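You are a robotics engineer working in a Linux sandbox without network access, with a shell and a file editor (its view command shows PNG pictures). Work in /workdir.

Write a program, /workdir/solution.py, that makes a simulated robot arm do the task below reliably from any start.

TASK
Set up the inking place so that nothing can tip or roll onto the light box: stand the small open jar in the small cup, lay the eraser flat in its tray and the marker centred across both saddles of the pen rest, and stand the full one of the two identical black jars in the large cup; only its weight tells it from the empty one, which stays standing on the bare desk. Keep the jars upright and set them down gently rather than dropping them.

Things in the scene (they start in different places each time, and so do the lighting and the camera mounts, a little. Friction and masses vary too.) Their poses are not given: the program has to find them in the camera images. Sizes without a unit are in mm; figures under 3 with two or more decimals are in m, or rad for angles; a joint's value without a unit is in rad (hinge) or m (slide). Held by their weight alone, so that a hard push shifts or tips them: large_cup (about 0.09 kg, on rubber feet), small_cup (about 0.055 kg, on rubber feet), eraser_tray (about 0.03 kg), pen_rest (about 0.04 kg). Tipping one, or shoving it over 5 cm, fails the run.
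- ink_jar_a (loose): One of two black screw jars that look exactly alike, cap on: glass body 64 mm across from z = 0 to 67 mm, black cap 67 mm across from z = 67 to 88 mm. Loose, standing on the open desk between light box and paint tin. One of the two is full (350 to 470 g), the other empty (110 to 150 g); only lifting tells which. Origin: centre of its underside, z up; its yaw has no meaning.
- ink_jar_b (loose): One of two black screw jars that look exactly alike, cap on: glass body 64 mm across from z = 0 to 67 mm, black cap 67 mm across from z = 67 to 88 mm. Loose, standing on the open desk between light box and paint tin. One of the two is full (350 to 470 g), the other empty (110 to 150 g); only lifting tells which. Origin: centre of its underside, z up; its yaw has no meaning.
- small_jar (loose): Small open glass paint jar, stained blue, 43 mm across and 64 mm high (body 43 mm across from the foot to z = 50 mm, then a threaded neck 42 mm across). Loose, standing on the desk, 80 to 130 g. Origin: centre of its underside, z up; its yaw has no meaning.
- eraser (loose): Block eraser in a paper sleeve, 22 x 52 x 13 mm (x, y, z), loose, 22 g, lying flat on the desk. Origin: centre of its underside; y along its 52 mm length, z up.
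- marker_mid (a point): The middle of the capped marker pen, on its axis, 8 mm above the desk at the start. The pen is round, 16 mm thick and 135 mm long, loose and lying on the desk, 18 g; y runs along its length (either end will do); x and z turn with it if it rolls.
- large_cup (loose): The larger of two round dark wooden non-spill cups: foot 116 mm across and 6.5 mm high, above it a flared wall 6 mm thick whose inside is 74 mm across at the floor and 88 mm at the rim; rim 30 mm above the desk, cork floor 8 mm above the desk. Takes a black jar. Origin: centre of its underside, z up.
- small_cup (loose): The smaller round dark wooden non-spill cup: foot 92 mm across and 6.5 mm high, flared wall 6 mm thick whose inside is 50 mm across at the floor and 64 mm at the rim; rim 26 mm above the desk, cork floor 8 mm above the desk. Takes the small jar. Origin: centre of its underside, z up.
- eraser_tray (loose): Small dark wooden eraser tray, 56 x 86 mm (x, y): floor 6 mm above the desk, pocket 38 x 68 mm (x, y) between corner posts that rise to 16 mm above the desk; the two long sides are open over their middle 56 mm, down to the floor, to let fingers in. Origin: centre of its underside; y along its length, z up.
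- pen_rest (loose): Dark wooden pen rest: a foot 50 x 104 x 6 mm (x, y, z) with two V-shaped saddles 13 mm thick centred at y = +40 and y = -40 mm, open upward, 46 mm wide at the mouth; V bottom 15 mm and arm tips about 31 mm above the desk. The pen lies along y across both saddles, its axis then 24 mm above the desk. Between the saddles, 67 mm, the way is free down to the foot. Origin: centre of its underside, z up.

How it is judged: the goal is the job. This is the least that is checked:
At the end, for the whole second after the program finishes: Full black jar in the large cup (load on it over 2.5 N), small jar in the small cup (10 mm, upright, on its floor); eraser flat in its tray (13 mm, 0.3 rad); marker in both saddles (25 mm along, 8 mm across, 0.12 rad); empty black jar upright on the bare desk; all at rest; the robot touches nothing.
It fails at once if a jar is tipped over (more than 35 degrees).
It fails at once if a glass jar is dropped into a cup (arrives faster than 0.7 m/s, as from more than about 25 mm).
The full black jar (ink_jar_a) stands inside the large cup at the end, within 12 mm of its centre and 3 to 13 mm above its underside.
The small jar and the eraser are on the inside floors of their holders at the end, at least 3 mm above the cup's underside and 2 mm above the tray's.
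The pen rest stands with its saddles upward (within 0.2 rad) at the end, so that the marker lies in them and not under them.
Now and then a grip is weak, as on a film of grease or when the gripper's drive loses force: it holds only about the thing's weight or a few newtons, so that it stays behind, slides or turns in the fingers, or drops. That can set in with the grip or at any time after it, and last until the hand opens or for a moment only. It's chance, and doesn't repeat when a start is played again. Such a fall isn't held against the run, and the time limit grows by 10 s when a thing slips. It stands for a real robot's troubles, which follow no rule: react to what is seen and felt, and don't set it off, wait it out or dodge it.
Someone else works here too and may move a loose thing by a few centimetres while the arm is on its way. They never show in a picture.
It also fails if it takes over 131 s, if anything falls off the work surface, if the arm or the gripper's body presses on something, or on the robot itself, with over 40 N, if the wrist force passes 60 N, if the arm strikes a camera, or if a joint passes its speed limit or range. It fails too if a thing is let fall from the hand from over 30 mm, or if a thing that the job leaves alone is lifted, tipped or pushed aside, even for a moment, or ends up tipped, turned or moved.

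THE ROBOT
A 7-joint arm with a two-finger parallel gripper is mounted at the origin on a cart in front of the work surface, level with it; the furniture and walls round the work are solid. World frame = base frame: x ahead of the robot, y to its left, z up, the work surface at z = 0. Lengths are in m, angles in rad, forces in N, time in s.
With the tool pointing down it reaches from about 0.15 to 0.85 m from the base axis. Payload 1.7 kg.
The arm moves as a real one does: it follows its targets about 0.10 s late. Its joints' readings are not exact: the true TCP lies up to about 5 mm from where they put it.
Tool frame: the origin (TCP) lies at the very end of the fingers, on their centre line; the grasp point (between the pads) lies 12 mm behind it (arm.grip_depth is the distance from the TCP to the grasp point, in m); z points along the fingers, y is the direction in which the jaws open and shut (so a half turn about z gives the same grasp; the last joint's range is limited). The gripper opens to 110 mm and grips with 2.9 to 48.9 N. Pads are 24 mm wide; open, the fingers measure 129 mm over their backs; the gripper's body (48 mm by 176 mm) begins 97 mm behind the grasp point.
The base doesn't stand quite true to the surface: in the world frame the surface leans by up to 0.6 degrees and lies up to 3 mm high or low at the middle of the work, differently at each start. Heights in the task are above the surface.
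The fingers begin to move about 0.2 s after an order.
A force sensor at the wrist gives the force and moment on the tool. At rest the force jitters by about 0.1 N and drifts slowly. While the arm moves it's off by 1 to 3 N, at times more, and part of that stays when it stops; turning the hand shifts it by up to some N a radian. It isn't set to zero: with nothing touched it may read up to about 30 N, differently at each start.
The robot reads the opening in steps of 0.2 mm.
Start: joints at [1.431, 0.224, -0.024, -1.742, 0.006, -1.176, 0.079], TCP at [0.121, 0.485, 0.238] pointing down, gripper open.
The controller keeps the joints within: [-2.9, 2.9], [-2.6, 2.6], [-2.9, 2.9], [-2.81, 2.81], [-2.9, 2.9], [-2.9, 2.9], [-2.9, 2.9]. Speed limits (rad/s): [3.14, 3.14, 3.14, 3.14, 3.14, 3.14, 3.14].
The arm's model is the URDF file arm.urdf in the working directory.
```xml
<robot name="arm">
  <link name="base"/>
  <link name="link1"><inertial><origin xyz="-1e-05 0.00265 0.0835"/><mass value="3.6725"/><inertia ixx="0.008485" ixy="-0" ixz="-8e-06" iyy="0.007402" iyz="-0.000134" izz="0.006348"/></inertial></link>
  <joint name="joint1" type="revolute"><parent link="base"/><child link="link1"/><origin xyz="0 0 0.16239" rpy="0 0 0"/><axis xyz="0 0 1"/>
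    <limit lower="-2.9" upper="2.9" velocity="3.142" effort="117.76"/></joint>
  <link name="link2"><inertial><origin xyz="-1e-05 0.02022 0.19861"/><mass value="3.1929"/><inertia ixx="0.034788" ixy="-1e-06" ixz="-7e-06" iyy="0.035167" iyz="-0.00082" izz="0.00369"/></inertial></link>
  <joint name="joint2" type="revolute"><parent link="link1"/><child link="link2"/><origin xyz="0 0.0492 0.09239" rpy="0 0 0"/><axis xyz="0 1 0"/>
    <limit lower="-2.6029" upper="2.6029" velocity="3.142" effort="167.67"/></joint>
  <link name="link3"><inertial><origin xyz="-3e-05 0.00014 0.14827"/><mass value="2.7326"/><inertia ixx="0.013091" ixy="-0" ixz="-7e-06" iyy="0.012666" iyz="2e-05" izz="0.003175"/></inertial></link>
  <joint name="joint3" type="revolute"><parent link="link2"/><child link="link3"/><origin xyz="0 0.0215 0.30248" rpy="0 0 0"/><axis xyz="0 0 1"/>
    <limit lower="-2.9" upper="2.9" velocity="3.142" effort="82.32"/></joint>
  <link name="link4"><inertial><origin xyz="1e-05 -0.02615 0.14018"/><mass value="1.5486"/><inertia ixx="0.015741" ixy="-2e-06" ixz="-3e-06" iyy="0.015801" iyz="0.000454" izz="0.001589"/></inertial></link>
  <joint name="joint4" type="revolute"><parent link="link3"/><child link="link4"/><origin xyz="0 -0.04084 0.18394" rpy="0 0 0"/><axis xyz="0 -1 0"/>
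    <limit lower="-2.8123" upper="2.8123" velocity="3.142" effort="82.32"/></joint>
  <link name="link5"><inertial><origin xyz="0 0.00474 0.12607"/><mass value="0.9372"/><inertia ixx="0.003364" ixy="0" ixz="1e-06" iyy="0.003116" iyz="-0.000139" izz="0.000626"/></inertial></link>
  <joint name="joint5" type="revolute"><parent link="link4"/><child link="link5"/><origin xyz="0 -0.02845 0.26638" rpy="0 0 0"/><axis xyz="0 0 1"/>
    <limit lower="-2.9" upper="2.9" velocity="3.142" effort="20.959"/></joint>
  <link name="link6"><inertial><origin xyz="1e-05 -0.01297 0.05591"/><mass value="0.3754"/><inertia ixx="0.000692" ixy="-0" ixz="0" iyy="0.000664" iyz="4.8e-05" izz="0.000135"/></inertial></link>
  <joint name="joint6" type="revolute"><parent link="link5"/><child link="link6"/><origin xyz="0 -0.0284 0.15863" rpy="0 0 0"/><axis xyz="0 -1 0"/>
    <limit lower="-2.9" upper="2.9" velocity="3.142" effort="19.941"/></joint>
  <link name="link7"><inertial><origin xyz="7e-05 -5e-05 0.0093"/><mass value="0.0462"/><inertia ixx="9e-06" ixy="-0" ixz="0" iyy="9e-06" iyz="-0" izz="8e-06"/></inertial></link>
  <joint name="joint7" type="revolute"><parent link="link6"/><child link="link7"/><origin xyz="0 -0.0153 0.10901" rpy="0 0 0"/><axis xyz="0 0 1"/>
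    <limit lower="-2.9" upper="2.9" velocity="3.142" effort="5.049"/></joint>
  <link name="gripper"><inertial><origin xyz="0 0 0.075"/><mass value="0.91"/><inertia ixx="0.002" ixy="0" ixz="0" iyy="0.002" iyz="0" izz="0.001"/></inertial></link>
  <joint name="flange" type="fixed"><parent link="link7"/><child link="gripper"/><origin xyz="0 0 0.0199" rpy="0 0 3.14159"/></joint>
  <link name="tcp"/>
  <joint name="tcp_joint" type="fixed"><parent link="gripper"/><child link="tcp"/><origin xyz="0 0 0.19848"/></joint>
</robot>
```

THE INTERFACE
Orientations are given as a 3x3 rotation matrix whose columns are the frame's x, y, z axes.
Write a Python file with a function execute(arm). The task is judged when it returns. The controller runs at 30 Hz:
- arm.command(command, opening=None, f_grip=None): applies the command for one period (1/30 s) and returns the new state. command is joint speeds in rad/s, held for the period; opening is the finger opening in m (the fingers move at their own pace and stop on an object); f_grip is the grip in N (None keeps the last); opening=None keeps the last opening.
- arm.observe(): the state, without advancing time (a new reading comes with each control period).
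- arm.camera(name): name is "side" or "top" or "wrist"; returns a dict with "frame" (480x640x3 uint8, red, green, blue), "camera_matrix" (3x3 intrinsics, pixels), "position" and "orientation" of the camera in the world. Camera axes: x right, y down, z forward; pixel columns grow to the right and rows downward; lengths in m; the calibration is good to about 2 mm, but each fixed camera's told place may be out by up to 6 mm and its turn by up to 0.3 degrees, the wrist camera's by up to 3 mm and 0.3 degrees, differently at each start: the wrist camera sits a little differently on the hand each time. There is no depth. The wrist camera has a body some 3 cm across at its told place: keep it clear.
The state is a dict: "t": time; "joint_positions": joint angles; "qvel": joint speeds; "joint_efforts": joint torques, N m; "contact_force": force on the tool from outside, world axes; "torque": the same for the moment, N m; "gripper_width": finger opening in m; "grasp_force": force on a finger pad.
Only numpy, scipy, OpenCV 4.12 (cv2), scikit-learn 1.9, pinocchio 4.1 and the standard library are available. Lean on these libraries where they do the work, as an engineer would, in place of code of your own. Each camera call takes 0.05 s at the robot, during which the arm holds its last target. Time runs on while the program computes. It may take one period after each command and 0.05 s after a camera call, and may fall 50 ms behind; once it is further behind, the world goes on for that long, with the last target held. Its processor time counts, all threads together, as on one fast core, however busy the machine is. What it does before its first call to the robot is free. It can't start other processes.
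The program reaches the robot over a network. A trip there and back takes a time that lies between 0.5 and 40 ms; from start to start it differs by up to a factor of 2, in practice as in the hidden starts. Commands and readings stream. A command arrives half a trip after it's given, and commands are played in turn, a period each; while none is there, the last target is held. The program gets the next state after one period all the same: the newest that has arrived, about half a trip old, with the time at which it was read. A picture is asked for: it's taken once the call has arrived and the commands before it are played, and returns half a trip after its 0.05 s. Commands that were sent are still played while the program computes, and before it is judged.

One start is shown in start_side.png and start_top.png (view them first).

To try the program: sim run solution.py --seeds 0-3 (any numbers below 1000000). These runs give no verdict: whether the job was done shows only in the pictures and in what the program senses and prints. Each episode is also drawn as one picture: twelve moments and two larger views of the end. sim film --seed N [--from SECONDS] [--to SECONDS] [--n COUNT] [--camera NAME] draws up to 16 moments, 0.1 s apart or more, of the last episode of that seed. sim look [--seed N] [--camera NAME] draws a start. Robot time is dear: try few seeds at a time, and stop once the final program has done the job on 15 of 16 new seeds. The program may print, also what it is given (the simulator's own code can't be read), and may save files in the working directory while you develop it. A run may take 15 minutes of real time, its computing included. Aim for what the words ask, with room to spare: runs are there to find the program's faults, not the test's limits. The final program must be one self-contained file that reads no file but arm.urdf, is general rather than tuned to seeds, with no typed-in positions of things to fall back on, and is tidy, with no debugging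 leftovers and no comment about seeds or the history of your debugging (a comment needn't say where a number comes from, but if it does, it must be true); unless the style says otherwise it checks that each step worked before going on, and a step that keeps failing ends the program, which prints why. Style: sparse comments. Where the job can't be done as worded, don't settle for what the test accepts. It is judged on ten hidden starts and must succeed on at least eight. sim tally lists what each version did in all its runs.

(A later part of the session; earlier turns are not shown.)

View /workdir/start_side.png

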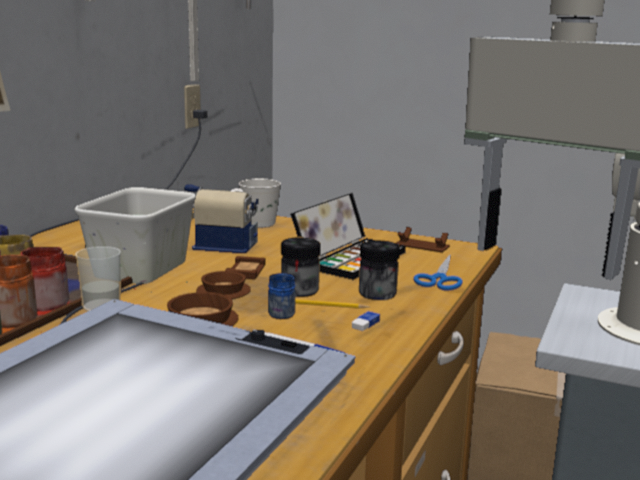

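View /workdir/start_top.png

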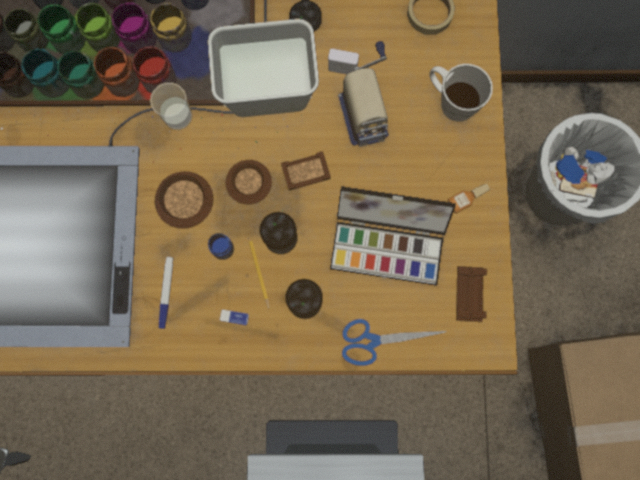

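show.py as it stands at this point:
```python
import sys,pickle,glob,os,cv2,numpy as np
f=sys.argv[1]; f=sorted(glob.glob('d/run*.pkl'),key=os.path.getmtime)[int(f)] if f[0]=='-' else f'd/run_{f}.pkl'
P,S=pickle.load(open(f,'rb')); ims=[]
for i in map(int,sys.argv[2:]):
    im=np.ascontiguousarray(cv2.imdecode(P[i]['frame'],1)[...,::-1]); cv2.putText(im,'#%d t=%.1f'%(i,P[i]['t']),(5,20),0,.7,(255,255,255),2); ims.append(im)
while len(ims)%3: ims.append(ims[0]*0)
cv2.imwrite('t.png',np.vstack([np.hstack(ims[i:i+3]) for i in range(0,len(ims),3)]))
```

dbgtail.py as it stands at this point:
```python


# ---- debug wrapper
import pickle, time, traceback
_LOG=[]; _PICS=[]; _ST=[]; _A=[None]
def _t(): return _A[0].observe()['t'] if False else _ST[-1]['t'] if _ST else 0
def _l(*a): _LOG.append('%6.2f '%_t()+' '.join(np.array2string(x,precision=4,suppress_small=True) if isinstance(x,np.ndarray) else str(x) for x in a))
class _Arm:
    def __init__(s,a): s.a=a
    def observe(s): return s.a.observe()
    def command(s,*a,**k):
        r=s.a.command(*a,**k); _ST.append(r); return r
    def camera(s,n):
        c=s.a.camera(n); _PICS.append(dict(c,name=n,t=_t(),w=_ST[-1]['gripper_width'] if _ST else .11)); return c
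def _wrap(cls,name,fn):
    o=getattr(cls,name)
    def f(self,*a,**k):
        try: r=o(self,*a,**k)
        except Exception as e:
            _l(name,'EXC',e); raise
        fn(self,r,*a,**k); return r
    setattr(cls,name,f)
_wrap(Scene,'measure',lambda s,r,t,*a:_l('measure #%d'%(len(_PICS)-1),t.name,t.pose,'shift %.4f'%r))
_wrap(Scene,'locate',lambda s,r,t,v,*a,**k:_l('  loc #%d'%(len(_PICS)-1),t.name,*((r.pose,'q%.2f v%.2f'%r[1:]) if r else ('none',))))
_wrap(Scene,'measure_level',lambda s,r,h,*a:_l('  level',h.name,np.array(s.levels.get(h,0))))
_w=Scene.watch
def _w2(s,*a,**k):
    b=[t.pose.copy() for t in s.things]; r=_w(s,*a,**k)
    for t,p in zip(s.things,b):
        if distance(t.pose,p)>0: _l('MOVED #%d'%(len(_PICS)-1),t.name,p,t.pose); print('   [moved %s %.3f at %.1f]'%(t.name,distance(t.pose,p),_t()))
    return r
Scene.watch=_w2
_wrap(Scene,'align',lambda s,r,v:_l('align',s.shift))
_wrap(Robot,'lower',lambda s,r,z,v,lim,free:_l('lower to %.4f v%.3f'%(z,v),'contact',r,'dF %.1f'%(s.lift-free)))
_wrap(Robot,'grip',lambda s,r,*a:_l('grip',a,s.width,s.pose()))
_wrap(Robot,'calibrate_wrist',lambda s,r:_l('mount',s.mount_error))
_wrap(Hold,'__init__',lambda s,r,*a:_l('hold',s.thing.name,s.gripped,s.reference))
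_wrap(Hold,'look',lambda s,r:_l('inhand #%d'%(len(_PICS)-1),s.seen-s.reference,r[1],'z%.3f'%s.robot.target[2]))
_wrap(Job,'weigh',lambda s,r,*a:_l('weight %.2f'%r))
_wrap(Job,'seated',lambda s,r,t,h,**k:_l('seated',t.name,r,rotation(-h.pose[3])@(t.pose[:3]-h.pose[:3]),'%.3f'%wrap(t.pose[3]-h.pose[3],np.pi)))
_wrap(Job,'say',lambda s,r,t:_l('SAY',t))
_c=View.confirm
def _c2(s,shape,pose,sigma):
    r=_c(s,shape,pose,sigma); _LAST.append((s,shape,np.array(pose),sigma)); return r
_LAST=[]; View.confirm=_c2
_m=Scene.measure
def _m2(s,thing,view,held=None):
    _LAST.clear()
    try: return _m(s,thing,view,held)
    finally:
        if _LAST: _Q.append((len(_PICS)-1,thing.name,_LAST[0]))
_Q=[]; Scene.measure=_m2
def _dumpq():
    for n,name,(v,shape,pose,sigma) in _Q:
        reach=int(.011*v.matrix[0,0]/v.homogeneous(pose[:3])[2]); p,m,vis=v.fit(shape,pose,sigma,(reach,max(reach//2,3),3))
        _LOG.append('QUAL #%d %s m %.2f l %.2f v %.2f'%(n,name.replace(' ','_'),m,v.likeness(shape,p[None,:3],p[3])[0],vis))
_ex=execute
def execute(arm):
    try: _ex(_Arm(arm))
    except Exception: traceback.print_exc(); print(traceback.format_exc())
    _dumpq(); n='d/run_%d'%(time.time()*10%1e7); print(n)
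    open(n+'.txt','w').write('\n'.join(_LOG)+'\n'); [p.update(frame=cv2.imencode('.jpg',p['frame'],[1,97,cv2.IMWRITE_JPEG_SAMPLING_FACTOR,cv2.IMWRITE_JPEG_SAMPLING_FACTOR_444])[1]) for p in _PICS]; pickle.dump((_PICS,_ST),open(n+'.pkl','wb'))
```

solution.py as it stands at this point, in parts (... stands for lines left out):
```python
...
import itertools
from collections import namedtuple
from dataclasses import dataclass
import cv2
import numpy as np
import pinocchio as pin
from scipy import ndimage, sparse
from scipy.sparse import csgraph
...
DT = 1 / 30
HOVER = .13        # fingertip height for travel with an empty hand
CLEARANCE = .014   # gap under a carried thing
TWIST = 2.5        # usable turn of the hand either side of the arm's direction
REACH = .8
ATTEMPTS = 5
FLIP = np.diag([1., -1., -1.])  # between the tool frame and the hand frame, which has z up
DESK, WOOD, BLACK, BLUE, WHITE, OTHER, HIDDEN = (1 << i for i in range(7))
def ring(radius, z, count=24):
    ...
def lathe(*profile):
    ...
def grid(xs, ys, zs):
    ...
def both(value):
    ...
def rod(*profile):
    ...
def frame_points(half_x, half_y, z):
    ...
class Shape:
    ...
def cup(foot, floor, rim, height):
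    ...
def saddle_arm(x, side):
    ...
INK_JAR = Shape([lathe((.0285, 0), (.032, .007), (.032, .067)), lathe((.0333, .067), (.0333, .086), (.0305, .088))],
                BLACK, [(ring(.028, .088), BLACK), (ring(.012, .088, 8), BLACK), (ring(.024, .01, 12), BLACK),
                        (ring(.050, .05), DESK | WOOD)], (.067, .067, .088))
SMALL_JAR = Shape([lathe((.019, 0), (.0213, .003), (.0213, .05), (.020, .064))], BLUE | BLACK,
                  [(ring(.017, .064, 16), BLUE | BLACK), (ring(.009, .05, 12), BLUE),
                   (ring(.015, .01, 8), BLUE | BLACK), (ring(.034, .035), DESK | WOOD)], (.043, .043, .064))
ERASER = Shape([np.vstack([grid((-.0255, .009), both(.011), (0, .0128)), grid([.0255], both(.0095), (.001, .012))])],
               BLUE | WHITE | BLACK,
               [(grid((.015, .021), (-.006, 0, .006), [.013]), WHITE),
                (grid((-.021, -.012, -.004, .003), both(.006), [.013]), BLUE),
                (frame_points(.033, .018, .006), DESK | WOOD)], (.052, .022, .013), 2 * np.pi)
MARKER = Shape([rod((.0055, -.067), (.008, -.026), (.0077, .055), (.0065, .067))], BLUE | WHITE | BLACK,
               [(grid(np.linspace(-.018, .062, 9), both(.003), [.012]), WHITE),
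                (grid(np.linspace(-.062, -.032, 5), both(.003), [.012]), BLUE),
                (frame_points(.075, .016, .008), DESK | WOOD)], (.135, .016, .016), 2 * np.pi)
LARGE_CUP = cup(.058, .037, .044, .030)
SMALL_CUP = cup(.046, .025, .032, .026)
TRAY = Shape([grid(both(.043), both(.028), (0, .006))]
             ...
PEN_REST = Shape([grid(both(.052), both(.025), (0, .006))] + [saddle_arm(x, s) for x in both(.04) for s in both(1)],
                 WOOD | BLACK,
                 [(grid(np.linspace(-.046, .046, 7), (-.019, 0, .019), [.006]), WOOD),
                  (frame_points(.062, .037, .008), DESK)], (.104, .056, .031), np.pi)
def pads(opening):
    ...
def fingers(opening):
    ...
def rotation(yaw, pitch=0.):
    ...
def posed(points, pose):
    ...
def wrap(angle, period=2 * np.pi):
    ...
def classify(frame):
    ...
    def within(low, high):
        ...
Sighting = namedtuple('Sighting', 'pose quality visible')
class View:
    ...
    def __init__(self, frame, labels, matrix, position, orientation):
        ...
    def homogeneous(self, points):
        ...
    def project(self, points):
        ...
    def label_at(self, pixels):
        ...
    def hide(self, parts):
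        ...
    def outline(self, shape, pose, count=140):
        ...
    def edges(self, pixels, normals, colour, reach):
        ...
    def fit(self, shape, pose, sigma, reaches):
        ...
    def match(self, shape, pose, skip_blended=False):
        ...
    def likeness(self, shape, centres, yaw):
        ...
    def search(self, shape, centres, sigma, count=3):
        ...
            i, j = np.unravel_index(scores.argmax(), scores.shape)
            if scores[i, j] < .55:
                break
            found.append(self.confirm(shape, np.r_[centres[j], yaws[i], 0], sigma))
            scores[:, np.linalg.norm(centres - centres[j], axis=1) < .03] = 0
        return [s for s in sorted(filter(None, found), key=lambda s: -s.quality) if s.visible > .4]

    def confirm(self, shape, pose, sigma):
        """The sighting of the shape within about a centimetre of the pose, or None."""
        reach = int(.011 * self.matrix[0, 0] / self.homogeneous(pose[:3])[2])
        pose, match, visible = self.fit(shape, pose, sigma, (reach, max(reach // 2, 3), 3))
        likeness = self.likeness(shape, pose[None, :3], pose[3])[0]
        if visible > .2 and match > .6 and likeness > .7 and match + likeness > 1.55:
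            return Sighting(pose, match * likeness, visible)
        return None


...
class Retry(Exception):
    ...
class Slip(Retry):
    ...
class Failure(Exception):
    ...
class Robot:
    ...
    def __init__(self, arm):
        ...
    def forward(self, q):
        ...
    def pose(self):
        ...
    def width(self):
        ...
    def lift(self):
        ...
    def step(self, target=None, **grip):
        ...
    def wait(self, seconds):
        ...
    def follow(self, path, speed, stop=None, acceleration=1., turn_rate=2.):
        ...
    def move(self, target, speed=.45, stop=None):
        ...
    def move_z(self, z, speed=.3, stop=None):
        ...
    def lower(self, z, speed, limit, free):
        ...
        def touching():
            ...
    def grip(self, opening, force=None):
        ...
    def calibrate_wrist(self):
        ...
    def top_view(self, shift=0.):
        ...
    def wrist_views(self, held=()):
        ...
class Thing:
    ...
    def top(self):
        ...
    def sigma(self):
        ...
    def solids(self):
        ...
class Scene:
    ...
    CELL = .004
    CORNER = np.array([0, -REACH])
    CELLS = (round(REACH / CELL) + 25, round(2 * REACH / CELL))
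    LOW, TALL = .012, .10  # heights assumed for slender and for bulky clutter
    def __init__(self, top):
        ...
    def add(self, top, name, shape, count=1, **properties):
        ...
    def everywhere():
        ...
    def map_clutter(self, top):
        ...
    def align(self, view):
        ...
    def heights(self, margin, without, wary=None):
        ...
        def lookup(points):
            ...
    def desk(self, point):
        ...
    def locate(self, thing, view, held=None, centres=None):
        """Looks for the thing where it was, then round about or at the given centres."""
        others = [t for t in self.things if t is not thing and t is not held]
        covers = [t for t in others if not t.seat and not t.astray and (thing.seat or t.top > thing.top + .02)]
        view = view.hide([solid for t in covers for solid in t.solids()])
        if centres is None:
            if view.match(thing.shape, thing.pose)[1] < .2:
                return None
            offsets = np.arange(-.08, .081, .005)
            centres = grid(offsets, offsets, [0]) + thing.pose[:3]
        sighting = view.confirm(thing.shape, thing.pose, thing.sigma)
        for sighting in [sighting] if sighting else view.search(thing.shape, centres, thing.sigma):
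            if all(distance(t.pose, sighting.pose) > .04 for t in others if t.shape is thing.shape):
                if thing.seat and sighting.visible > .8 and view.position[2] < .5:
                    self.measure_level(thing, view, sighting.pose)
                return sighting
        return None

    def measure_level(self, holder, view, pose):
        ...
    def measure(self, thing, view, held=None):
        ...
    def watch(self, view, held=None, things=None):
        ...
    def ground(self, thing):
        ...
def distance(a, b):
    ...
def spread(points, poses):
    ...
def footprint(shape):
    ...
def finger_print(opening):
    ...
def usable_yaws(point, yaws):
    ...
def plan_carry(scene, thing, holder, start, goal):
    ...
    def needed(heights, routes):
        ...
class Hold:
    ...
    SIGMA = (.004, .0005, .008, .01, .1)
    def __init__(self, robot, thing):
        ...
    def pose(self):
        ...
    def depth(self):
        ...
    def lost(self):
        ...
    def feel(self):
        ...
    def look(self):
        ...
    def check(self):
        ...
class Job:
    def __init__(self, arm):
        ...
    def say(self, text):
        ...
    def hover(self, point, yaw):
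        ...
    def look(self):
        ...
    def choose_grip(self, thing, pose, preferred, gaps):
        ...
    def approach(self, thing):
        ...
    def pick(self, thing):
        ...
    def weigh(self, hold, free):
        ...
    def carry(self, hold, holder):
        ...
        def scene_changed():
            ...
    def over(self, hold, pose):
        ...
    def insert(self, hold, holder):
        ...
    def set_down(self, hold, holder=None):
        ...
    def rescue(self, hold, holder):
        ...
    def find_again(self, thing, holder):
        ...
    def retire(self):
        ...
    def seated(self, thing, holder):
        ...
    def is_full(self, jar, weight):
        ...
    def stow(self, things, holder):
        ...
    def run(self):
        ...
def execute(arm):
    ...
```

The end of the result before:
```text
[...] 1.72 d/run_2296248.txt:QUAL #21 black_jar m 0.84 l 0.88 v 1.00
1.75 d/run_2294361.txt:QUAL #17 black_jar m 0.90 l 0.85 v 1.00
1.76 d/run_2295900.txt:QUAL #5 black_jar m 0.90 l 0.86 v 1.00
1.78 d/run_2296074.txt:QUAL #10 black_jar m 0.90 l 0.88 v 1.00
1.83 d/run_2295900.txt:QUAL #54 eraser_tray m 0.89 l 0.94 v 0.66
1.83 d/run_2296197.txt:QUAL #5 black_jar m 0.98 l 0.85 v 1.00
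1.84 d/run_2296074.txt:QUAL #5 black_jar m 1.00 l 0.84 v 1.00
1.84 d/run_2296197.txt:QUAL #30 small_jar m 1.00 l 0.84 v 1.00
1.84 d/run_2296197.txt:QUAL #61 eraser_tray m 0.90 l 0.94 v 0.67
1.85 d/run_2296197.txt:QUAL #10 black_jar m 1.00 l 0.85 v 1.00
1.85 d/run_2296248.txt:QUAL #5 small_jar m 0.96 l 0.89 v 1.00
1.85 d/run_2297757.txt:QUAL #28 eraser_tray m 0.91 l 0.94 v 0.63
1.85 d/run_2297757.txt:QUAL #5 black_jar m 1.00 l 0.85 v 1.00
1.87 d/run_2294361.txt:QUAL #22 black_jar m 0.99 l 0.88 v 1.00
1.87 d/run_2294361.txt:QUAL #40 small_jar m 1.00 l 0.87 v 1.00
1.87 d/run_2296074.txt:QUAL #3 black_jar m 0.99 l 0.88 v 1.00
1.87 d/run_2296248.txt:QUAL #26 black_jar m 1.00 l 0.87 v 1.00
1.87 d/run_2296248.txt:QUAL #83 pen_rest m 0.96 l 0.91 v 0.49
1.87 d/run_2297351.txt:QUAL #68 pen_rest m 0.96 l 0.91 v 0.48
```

```bash
cd /workdir; python show.py 2297351 5 6 7; cp t.png t2.png; cat > mont.py <<'E'
import sys,cv2,glob,numpy as np,os
ims=[]
for s in sys.argv[1:]:
    f=max(glob.glob(f'pics/film_*_{s}.png'),key=os.path.getmtime); im=cv2.imread(f)[675:,600:][110:400,100:500]
    im=cv2.resize(im,None,fx=1.2,fy=1.2,interpolation=cv2.INTER_CUBIC); cv2.putText(im,s,(5,25),0,.9,(255,255,255),2); ims.append(im)
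while len(ims)%4: ims.append(ims[0]*0)
cv2.imwrite('t.png',np.vstack([np.hstack(ims[i:i+4]) for i in range(0,len(ims),4)]))
E
python mont.py 8 9 10 11 12 13 14 15 16 17 18 19 20 21 22 3
```

View /workdir/t2.png

View /workdir/t.png

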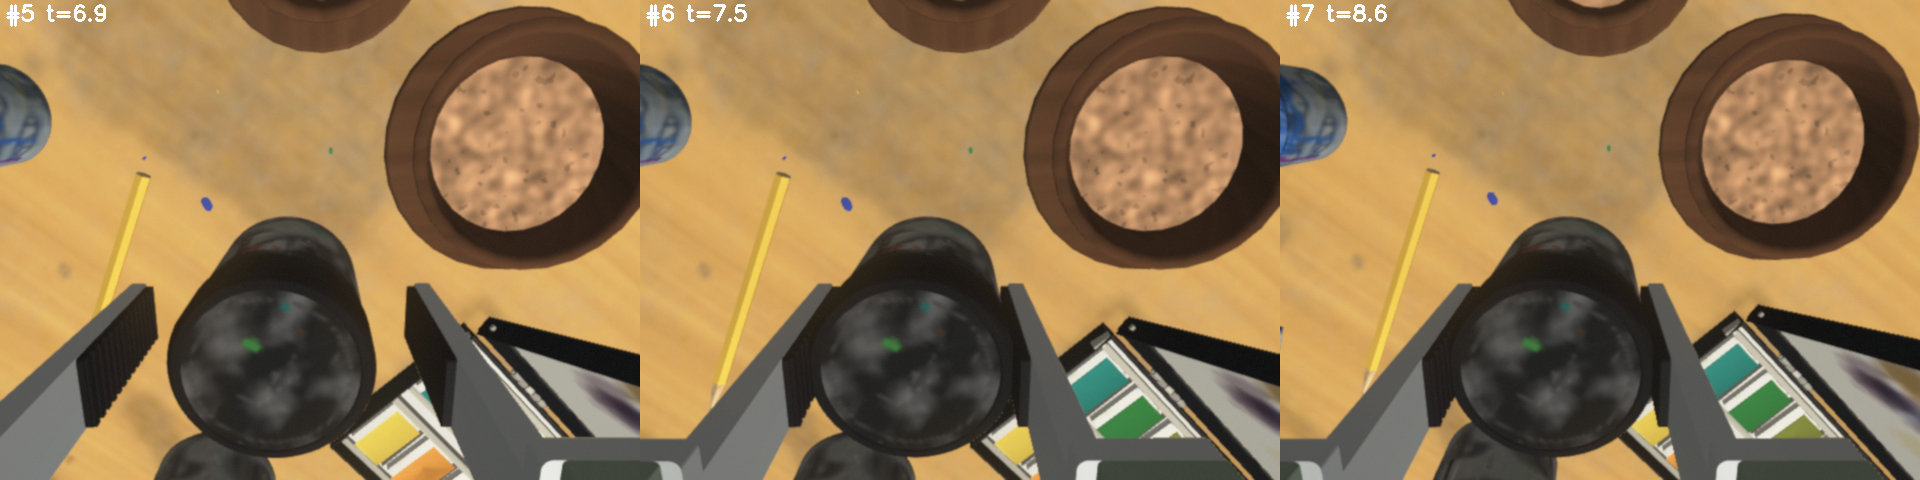

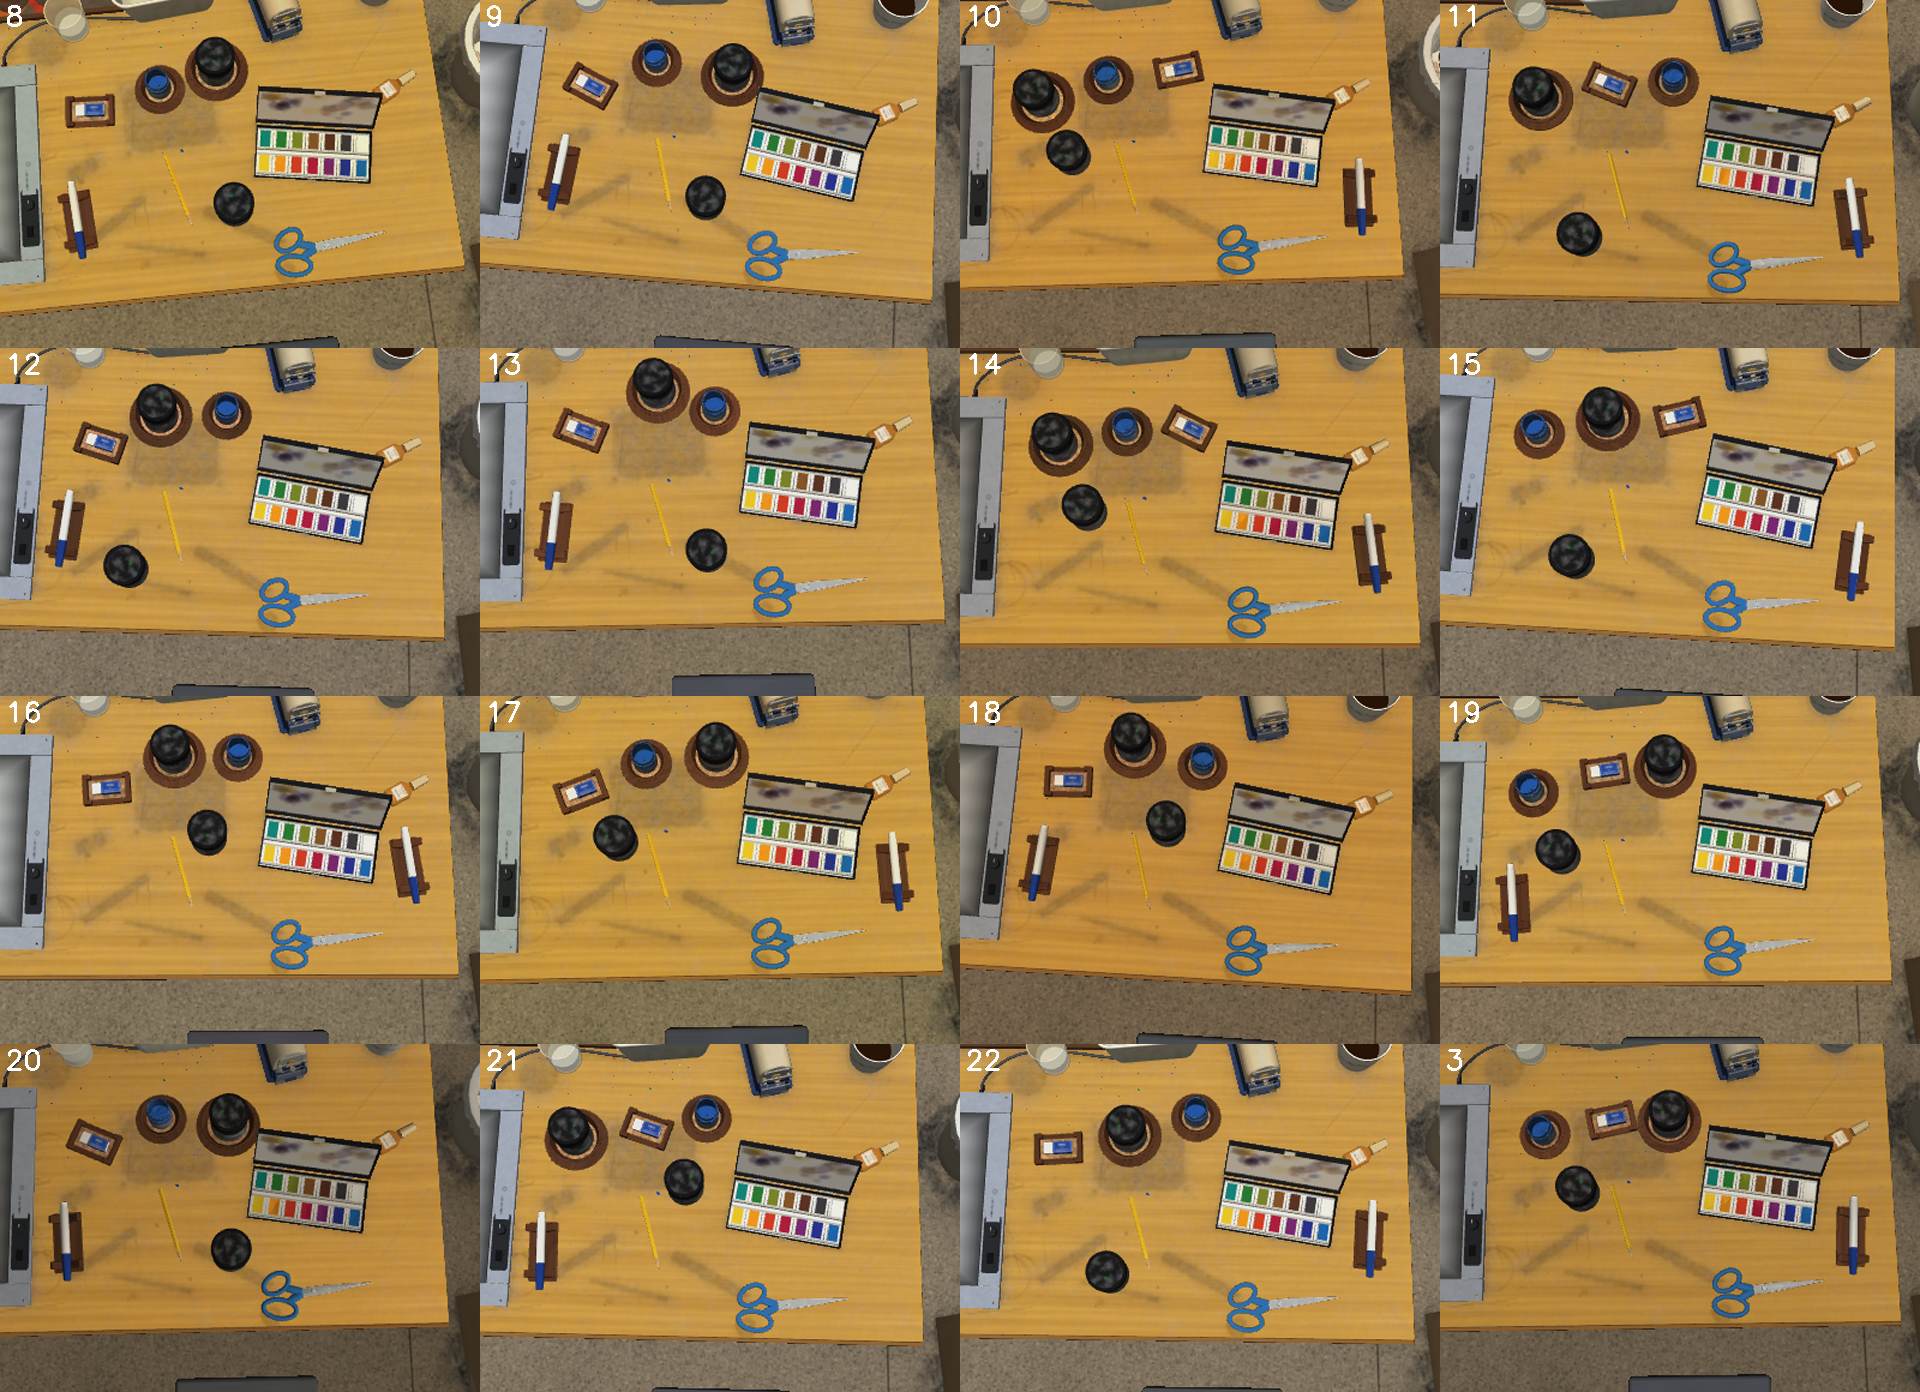

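```bash
cd /workdir; python - <<'E'
s=open('solution.py').read()
def rep(a,b):
    global s
    assert s.count(a)==1,(s.count(a),a)
    s=s.replace(a,b)
rep("def confirm(self, shape, pose, sigma):","def confirm(self, shape, pose, sigma, expected=False):")
rep("        likeness = self.likeness(shape, pose[None, :3], pose[3])[0]\n","        if expected:\n            match, visible = self.match(shape, pose, skip_blended=True)\n        likeness = self.likeness(shape, pose[None, :3], pose[3])[0]\n")
rep("view.confirm(thing.shape, thing.pose, thing.sigma)","view.confirm(thing.shape, thing.pose, thing.sigma, expected=True)")
open('solution.py','w').write(s)
s=open('dbgtail.py').read()
s=s.replace("def _c2(s,shape,pose,sigma):","def _c2(s,shape,pose,sigma,**k):").replace("r=_c(s,shape,pose,sigma);","r=_c(s,shape,pose,sigma,**k);")
open('dbgtail.py','w').write(s)
E
sed -n '/^class Hold/,$p' solution.py; grep -v ' loc \|level' d/run_2297351.txt | sed -n 1,45p
```

```text
class Hold:
    """A thing in the fingers: its pose in the hand frame, followed with the wrist camera."""
    SIGMA = (.004, .0005, .008, .01, .1)

    def __init__(self, robot, thing):
        self.robot, self.thing, self.width = robot, thing, robot.width
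        hand = robot.pose()
        pose = np.r_[rotation(-hand[3]) @ (thing.pose[:3] - hand[:3]), 0, 0]
        pose[1] = 0
        if thing.shape.turn:
            pose[3] = np.pi * round(wrap(thing.pose[3] - hand[3]) / np.pi)
        view, _ = robot.wrist_views()
        self.gripped, _, _ = view.fit(thing.shape, pose, (.002, .001, .01 * thing.astray, .01, 0), (8, 4, 3))
        self.reference, _, _ = view.fit(thing.shape, self.gripped, self.SIGMA, (4, 3))
        self.seen = self.reference

    @property
    def pose(self):
        return self.gripped + self.seen - self.reference

    @property
    def depth(self):
        """How far the thing's lowest point hangs below the fingertips."""
        return -posed(np.vstack(self.thing.shape.parts), self.pose)[:, 2].min()

    @property
    def lost(self):
        return self.robot.width < .6 * self.width

    def feel(self):
        if self.lost:
            raise Slip(f'the {self.thing.name} fell from the fingers')
        if self.robot.state['grasp_force'] < .7 * self.thing.grip_force:
            raise Slip(f'the grip on the {self.thing.name} went weak')

    def look(self):
        """Updates the pose in the hand; returns the world view and whether the thing has slipped."""
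        shape = self.thing.shape
        view, world = self.robot.wrist_views([posed(part, self.seen) for part in shape.parts])
        seen, _, _ = view.fit(shape, self.reference, self.SIGMA, (6, 3))
        match = view.match(shape, seen, True)[0]
        if match < .75:
            for drop in (0, .015, .03):
                pose, _, _ = view.fit(shape, self.seen - (0, 0, drop, 0, 0), np.multiply(self.SIGMA, 2), (24, 12, 6, 3))
                other = view.match(shape, pose, True)[0]
                if other > match + .05:
                    seen, match = pose, other
        if match > .5:
            self.seen = seen
        points = np.vstack(shape.parts)
        shift = np.linalg.norm(posed(points, self.seen) - posed(points, self.reference), axis=1).max()
        return world, shift > .006 or match < .3

    def check(self):
        self.feel()
        world, slipped = self.look()
        if slipped:
            raise Slip(f'the {self.thing.name} slid in the fingers')
        return world


class Job:
    def __init__(self, arm):
        self.robot = Robot(arm)
        self.home = self.robot.target.copy()
        self.scene = Scene(self.robot.top_view())
        self.weights = {}

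    def say(self, text):
        print(f"{self.robot.state['t']:5.1f} s: {text}")

    def hover(self, point, yaw):
        robot = self.robot
        if robot.target[2] < HOVER - .001:
            robot.move_z(HOVER)
        robot.move(np.r_[point[:2], HOVER, yaw])

    def look(self):
        self.robot.wait(.2)
        return self.robot.wrist_views()[1]

    def choose_grip(self, thing, pose, preferred, gaps):
        """The yaw and opening at the pose that leave the fingers most room."""
        if thing.shape.turn:
            yaws = usable_yaws(pose, pose[3] + np.pi * np.arange(-4, 5))
        else:
            yaws = usable_yaws(pose, preferred + np.arange(-12, 13) * np.pi / 12)
        poses = np.c_[np.tile(pose[:2], (len(yaws), 1)), yaws]
        tips = pose[2] - self.scene.desk(pose) + thing.grip_height
        lookups = [(self.scene.heights(margin, thing), weight) for margin, weight in ((.004, 20), (.012, 4), (.024, 1))]
        options = []
        for rank, gap in enumerate(gaps):
            opening = thing.shape.size[1] + gap
            points = spread(finger_print(opening), poses)
            cost = sum(weight * (heights(points) > tips - .001).any(1) for heights, weight in lookups)
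            options += [(c + .5 * abs(yaw - preferred) + 1.2 * rank, yaw, opening) for c, yaw in zip(cost, yaws)]
        return min(options)[1:]

    def approach(self, thing):
        """Brings the open fingers to just above the thing, following it if it is moved."""
        robot, scene = self.robot, self.scene
        gaps = (.022, .012) if thing.shape.turn else (.034, .022, .012)
        for _ in range(ATTEMPTS):
            yaw = robot.target[3] if thing.shape.turn else np.arctan2(thing.pose[1], thing.pose[0])
            yaw, opening = self.choose_grip(thing, thing.pose, yaw, gaps)
            robot.step(opening=opening)
            self.hover(thing.pose, yaw)
            view = self.look()
            scene.watch(view)
            scene.ground(thing)
            if scene.measure(thing, view) > .015 or distance(thing.pose, robot.target) > .02:
                continue
            yaw, opening = self.choose_grip(thing, thing.pose, yaw, gaps)
            robot.step(opening=opening)
            self.hover(thing.pose, yaw)
            points = spread(finger_print(opening), np.r_[thing.pose[:2], yaw])
            beneath = min(scene.heights(.004, thing)(points).max(), .04)
            robot.move_z(max(thing.top, scene.desk(thing.pose) + beneath) + .014)
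            if scene.measure(thing, self.look()) < .006:
                if thing.shape.turn:
                    yaw += wrap(thing.pose[3] - yaw, np.pi)
                robot.move(np.r_[thing.pose[:2], robot.target[2], yaw])
                return beneath
        raise Retry(f'the {thing.name} does not stay put')

    def pick(self, thing):
        """Grips the thing; returns the hold and the upward force read with nothing in hand."""
        robot, scene = self.robot, self.scene
        beneath = self.approach(thing)
        free, desk = robot.lift, scene.desk(thing.pose)
        height = thing.pose[2] + thing.grip_height
        if thing.shape.turn:
            # Flat things leave little room, so the fingertips feel for the desk.
            contact = robot.lower(max(height + .005, desk + beneath + .006), .04, 4, free)
            if contact is None:
                contact = robot.lower(height - .009, .012, 3, free)
            if contact is not None:
                if abs(contact - desk) < .005 and not beneath:
                    scene.levels[len(scene.levels)] = (*robot.target[:2], contact, .0002)
                    scene.ground(thing)
                height = max(contact, thing.pose[2] - .003) + thing.grip_height
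            robot.move_z(height)
        elif robot.lower(height, .09, 5, free) is not None:
            raise Retry(f'the fingers met something beside the {thing.name}')
        if not thing.shape.turn:
            robot.wait(.15)
            free = robot.wait(.2)
            scene.measure(thing, robot.wrist_views()[1])
            if distance(thing.pose, robot.target) > .006:
                raise Retry(f'the {thing.name} is not between the fingers')
        scene.ground(thing)
        robot.grip(0, thing.grip_force)
        if abs(robot.width - thing.shape.size[1]) > .006:
            robot.grip(min(thing.shape.size[1] + .02, .11))
            raise Retry(f'the fingers did not close on the {thing.name}')
        return Hold(robot, thing), free

    def weigh(self, hold, free):
        """Lifts the thing just clear, slowly, as speed upsets the force sensor; returns its weight."""
        robot = self.robot
        robot.move_z(robot.target[2] + CLEARANCE, .035, hold.feel)
        robot.wait(.2)
        weight = free - robot.wait(.3)
        hold.check()
        return weight

    def carry(self, hold, holder):
        """Takes the thing to just above its holder, low and under watch, and centres it there."""
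        robot, scene, thing = self.robot, self.scene, hold.thing
        ticks = itertools.count(1)

        def scene_changed():
            hold.feel()
            if next(ticks) % 9:
                return False
            nearby = [t for t in scene.things if distance(t.pose, robot.target) < .14]
            return scene.watch(hold.check(), thing, nearby or [thing])

        scene.watch(robot.top_view(scene.shift), thing)
        for _ in range(ATTEMPTS):
            seat = holder.pose + (0, 0, holder.seat, 0, 0)
            yaw, _ = self.choose_grip(thing, seat, robot.target[3], [.016])
            route, heights = plan_carry(scene, thing, holder, robot.target[[0, 1, 3]], np.r_[seat[:2], yaw])
            heights += np.linspace(scene.desk(route[0]), scene.desk(route[-1]), len(route)) + CLEARANCE + hold.depth
            path = np.c_[route[:, :2], heights, route[:, 2]]
            robot.move(path[0], .15, hold.feel)
            if robot.follow(path, .2 if thing.shape.turn else .14, scene_changed, .5, 1.6):
                continue
            robot.wait(.2)
            view = hold.check()
            scene.ground(holder)
            if scene.measure(holder, view, thing) < .02:
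                return
        raise Retry(f'the {holder.name} does not stay put')

    def over(self, hold, pose):
        """The hand target that puts the held thing above the pose."""
        yaw = self.robot.target[3]
        if hold.thing.shape.turn:
            yaw += wrap(pose[3] - yaw - hold.pose[3], np.pi)
        return np.r_[pose[:2] - (rotation(yaw) @ hold.pose[:3])[:2], self.robot.target[2], yaw]

    def insert(self, hold, holder):
        robot = self.robot
        for _ in range(ATTEMPTS):
            robot.move(self.over(hold, holder.pose), .08, hold.feel)
            robot.wait(.2)
            self.scene.measure(holder, hold.check(), hold.thing)
            if distance(self.over(hold, holder.pose), robot.target) < .002:
                break
        robot.move(self.over(hold, holder.pose), .08)
        self.set_down(hold, holder)

    def set_down(self, hold, holder=None):
        """Lowers the thing until it is carried by what is beneath, then lets go."""
        robot, thing = self.robot, hold.thing
        floor = self.scene.desk(robot.target) + (holder.seat if holder else 0)
        height, free = floor + hold.depth, robot.wait(.1)
        contact = None
        if robot.target[2] > height + .009:
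            contact = robot.lower(height + .007, .045, 3, free)
        if contact is None:
            contact = robot.lower(min(height, floor - hold.gripped[2]) - .005, .012, 1.5, free)
        hand = robot.pose()
        thing.pose = np.r_[posed(hold.pose[:3], np.r_[hand, 0])[:2], floor, hand[3] + hold.pose[3], 0]
        thing.astray = contact is not None and contact > height + .006
        if thing.shape.turn and contact is not None:  # fingertips pressed on the floor would jam as they open
            robot.move_z(contact + .0008)
        robot.grip(min(hold.width + (.014 if thing.shape.turn else .022), .11))

    def rescue(self, hold, holder):
        """Puts a thing that cannot be carried on with down on the nearest safe spot."""
        robot, scene, thing = self.robot, self.scene, hold.thing
        robot.wait(.1)
        if not hold.lost:
            hold.look()
        if hold.lost:
            thing.pose = np.r_[robot.target[:2], scene.desk(robot.target), robot.target[3] + hold.pose[3], 0]
            thing.astray = True
            return
        offsets = np.arange(-.12, .121, .004)
        spots = grid(offsets, offsets, [0]) + robot.target[[0, 1, 3]]
        clear = scene.heights(.006, thing)(spread(footprint(thing.shape), spots)).max(1) == 0
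        clear &= scene.heights(.012, thing)(spread(finger_print(hold.width), spots)).max(1) < thing.grip_height
        ways = np.linalg.norm(spots[:, :2] - robot.target[:2], axis=1) + ~clear
        if holder and distance(holder.pose, robot.target) < ways.min():
            robot.move(self.over(hold, holder.pose), .08)
        elif distance(thing.pose, robot.target) < .01 and not thing.astray:
            holder = None
        else:
            holder = None
            robot.move(np.r_[spots[ways.argmin(), :2], robot.target[2:]], .08)
        robot.wait(.1)
        hold.look()
        self.set_down(hold, holder)

    def find_again(self, thing, holder):
        """Looks with the wrist camera and, failing that, from the top with the arm out of the way."""
        robot, scene = self.robot, self.scene
        self.hover(robot.target, robot.target[3])
        view = self.look()
        scene.watch(view, things=[t for t in scene.things if t is not thing])
        sighting = scene.locate(thing, view)
        if not sighting:
            self.retire()
            view = robot.top_view(scene.shift)
            scene.watch(view, things=[t for t in scene.things if t is not thing])
            sighting = scene.locate(thing, view, centres=scene.everywhere())
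        if not sighting:
            raise Failure(f'the {thing.name} is nowhere to be seen standing or lying as it should')
        thing.pose = sighting.pose
        sighting = scene.locate(holder, view)
        if sighting:
            holder.pose = sighting.pose

    def retire(self):
        self.hover(self.robot.target, self.robot.target[3])
        self.robot.move(self.home)
        self.robot.wait(.2)

    def seated(self, thing, holder):
        along, across, _ = np.abs(rotation(-holder.pose[3]) @ (thing.pose[:3] - holder.pose[:3]))
        if thing.pose[2] > self.scene.desk(holder.pose) + holder.seat + .008:
            return False
        if not thing.shape.turn:
            return np.hypot(along, across) < .007
        turn = abs(wrap(thing.pose[3] - holder.pose[3], np.pi))
        if thing.shape is MARKER:
            return along < .012 and across < .005 and turn < .08
        return along < .008 and across < .007 and turn < .2

    def is_full(self, jar, weight):
        self.say(f'this black jar weighs {weight:.1f} N')
        self.weights[jar] = weight
        return weight > 3 or (weight > 2.2 and weight > min(self.weights.values()) + 1.2)

    def stow(self, things, holder):
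        """Puts a thing in the holder; of two things, the one that proves heavy."""
        scene = self.scene
        things = sorted(things, key=lambda t: distance(t.pose, holder.pose))
        failures = 0
        while failures < ATTEMPTS:
            thing, hold = things[0], None
            try:
                hold, free = self.pick(thing)
                weight = self.weigh(hold, free)
                if len(things) > 1 and not self.is_full(thing, weight):
                    self.set_down(hold)
                    failures += len(self.weights) > 1
                    things.reverse()
                    continue
                things = [thing]
                self.carry(hold, holder)
                self.insert(hold, holder)
            except Retry as trouble:
                self.say(trouble)
                if hold:
                    self.rescue(hold, holder if len(things) == 1 else None)
            self.find_again(thing, holder)
            if len(things) == 1 and self.seated(thing, holder):
                thing.astray = False
                self.say(f'the {thing.name} is in the {holder.name}')
                return thing
            thing.astray |= distance(thing.pose, holder.pose) < holder.shape.size[0] / 2
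            failures += 1
        raise Failure(f'could not get the {things[0].name} into the {holder.name}')

    def run(self):
        scene = self.scene
        pairs = [([scene.eraser], scene.tray), ([scene.small_jar], scene.small_cup),
                 (scene.full_or_empty, scene.large_cup), ([scene.marker], scene.pen_rest)]
        pairs.sort(key=lambda pair: min(distance(thing.pose, pair[1].pose) for thing in pair[0]))
        first = min(pairs[0][0], key=lambda thing: distance(thing.pose, pairs[0][1].pose))
        self.hover(first.pose, np.arctan2(first.pose[1], first.pose[0]))
        scene.align(self.look())
        pairs = [(self.stow(things, holder), holder) for things, holder in pairs]
        self.retire()
        view = self.robot.top_view(scene.shift)
        for thing, holder in pairs:
            sighting = scene.locate(thing, view)
            if not sighting or distance(sighting.pose, thing.pose) > .01:
                self.hover(holder.pose, np.arctan2(holder.pose[1], holder.pose[0]))
                self.find_again(thing, holder)
                if not self.seated(thing, holder):
                    self.stow([thing], holder)
        self.say('everything is in its place')


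def execute(arm):
    try:
        Job(arm).run()
    except Failure as failure:
        print(f'stopped: {failure}')
  0.00 mount [ 0.0005 -0.0007  0.0012]
  3.39 align [0.0027 0.0037 0.    ]
  4.58 MOVED #3 large cup [0.6868 0.0392 0.     0.     0.    ] [0.6582 0.033  0.0007 0.     0.    ]
  4.58 measure #3 black jar [0.5457 0.0755 0.0043 0.     0.    ] shift 0.0002
  5.42 measure #4 black jar [0.546  0.0755 0.0043 0.     0.    ] shift 0.0003
  6.58 lower to 0.0443 v0.090 contact None dF -0.5
  6.91 measure #5 black jar [0.5462 0.0754 0.0031 0.     0.    ] shift 0.0003
  7.53 grip (0, 30) 0.064222 [0.5464 0.0757 0.0448 0.6617]
  7.53 hold black jar [-0.0008 -0.0005 -0.0439  0.0004  0.    ] [-0.0002 -0.0008 -0.0408  0.0007  0.0099]
  8.62 inhand #7 [-0.0001 -0.     -0.0002  0.0001  0.0016] False z0.058
  8.62 weight 3.92
  8.62 SAY this black jar weighs 3.9 N
  9.51 inhand #9 [-0.0002 -0.     -0.0004  0.0002  0.0023] False z0.089
  9.87 inhand #10 [-0.0001  0.0001 -0.0003  0.0001 -0.0002] False z0.089
 10.22 inhand #11 [ 0.0001 -0.0001  0.0001  0.0001 -0.0014] False z0.089
 10.59 inhand #12 [-0.      0.0002 -0.0004  0.0001 -0.0023] False z0.089
 11.12 inhand #13 [-0.0001  0.0001 -0.0004  0.      0.0025] False z0.089
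 11.12 measure #13 large cup [0.658  0.0329 0.0017 0.     0.    ] shift 0.0003
 11.51 inhand #14 [-0.0001  0.0001 -0.0003  0.0001  0.0032] False z0.089
 11.51 measure #14 large cup [0.658  0.0329 0.0019 0.     0.    ] shift 0.0000
 12.64 lower to 0.0604 v0.045 contact None dF -0.4
 13.38 lower to 0.0480 v0.012 contact 0.05448924806878652 dF 6.7
 13.91 grip (0.086222,) 0.086064 [0.6588 0.0341 0.0544 0.9237]
 14.91 seated black jar True [0.0004 0.0006 0.0117] 0.924
 14.91 SAY the black jar is in the large cup
 16.50 measure #16 small jar [0.5306 0.2208 0.0013 0.     0.    ] shift 0.0011
 17.52 measure #17 small jar [0.5308 0.2208 0.001  0.     0.    ] shift 0.0002
 18.56 lower to 0.0270 v0.090 contact None dF 0.2
 18.89 measure #18 small jar [0.5306 0.2206 0.0002 0.     0.    ] shift 0.0002
 19.48 grip (0, 18) 0.041891000000000005 [0.5312 0.221  0.0275 0.3963]
 19.48 hold small jar [-0.0006  0.0001 -0.027  -0.0003  0.    ] [-0.0014  0.0002 -0.0294 -0.0002 -0.0142]
 20.58 inhand #20 [-0.0002  0.0001 -0.001  -0.0001 -0.0103] False z0.041
 20.58 weight 1.15
 21.13 inhand #22 [-0.0002  0.0001 -0.0009 -0.0001 -0.0103] False z0.043
 21.50 inhand #23 [-0.0002  0.0001 -0.001  -0.     -0.0111] False z0.055
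 21.86 inhand #24 [-0.0002  0.0001 -0.001  -0.     -0.011 ] False z0.068
 22.22 inhand #25 [-0.     -0.     -0.0007 -0.0001 -0.0097] False z0.068
 22.58 inhand #26 [-0.0001  0.0001 -0.0011 -0.0001 -0.0127] False z0.068
 23.04 inhand #27 [-0.0002  0.0001 -0.0012  0.0001 -0.0127] False z0.068
 23.04 measure #27 small cup [0.6717 0.154  0.0013 0.     0.    ] shift 0.0029
 23.47 inhand #28 [-0.0002  0.0001 -0.0012  0.0001 -0.0126] False z0.068
 23.47 measure #28 small cup [0.6717 0.154  0.0016 0.     0.    ] shift 0.0000
 24.50 lower to 0.0439 v0.045 contact None dF -0.1
 25.27 lower to 0.0305 v0.012 contact 0.037522816417210336 dF 7.0
 25.80 grip (0.063891,) 0.063733 [0.673  0.1542 0.0373 0.3961]
```

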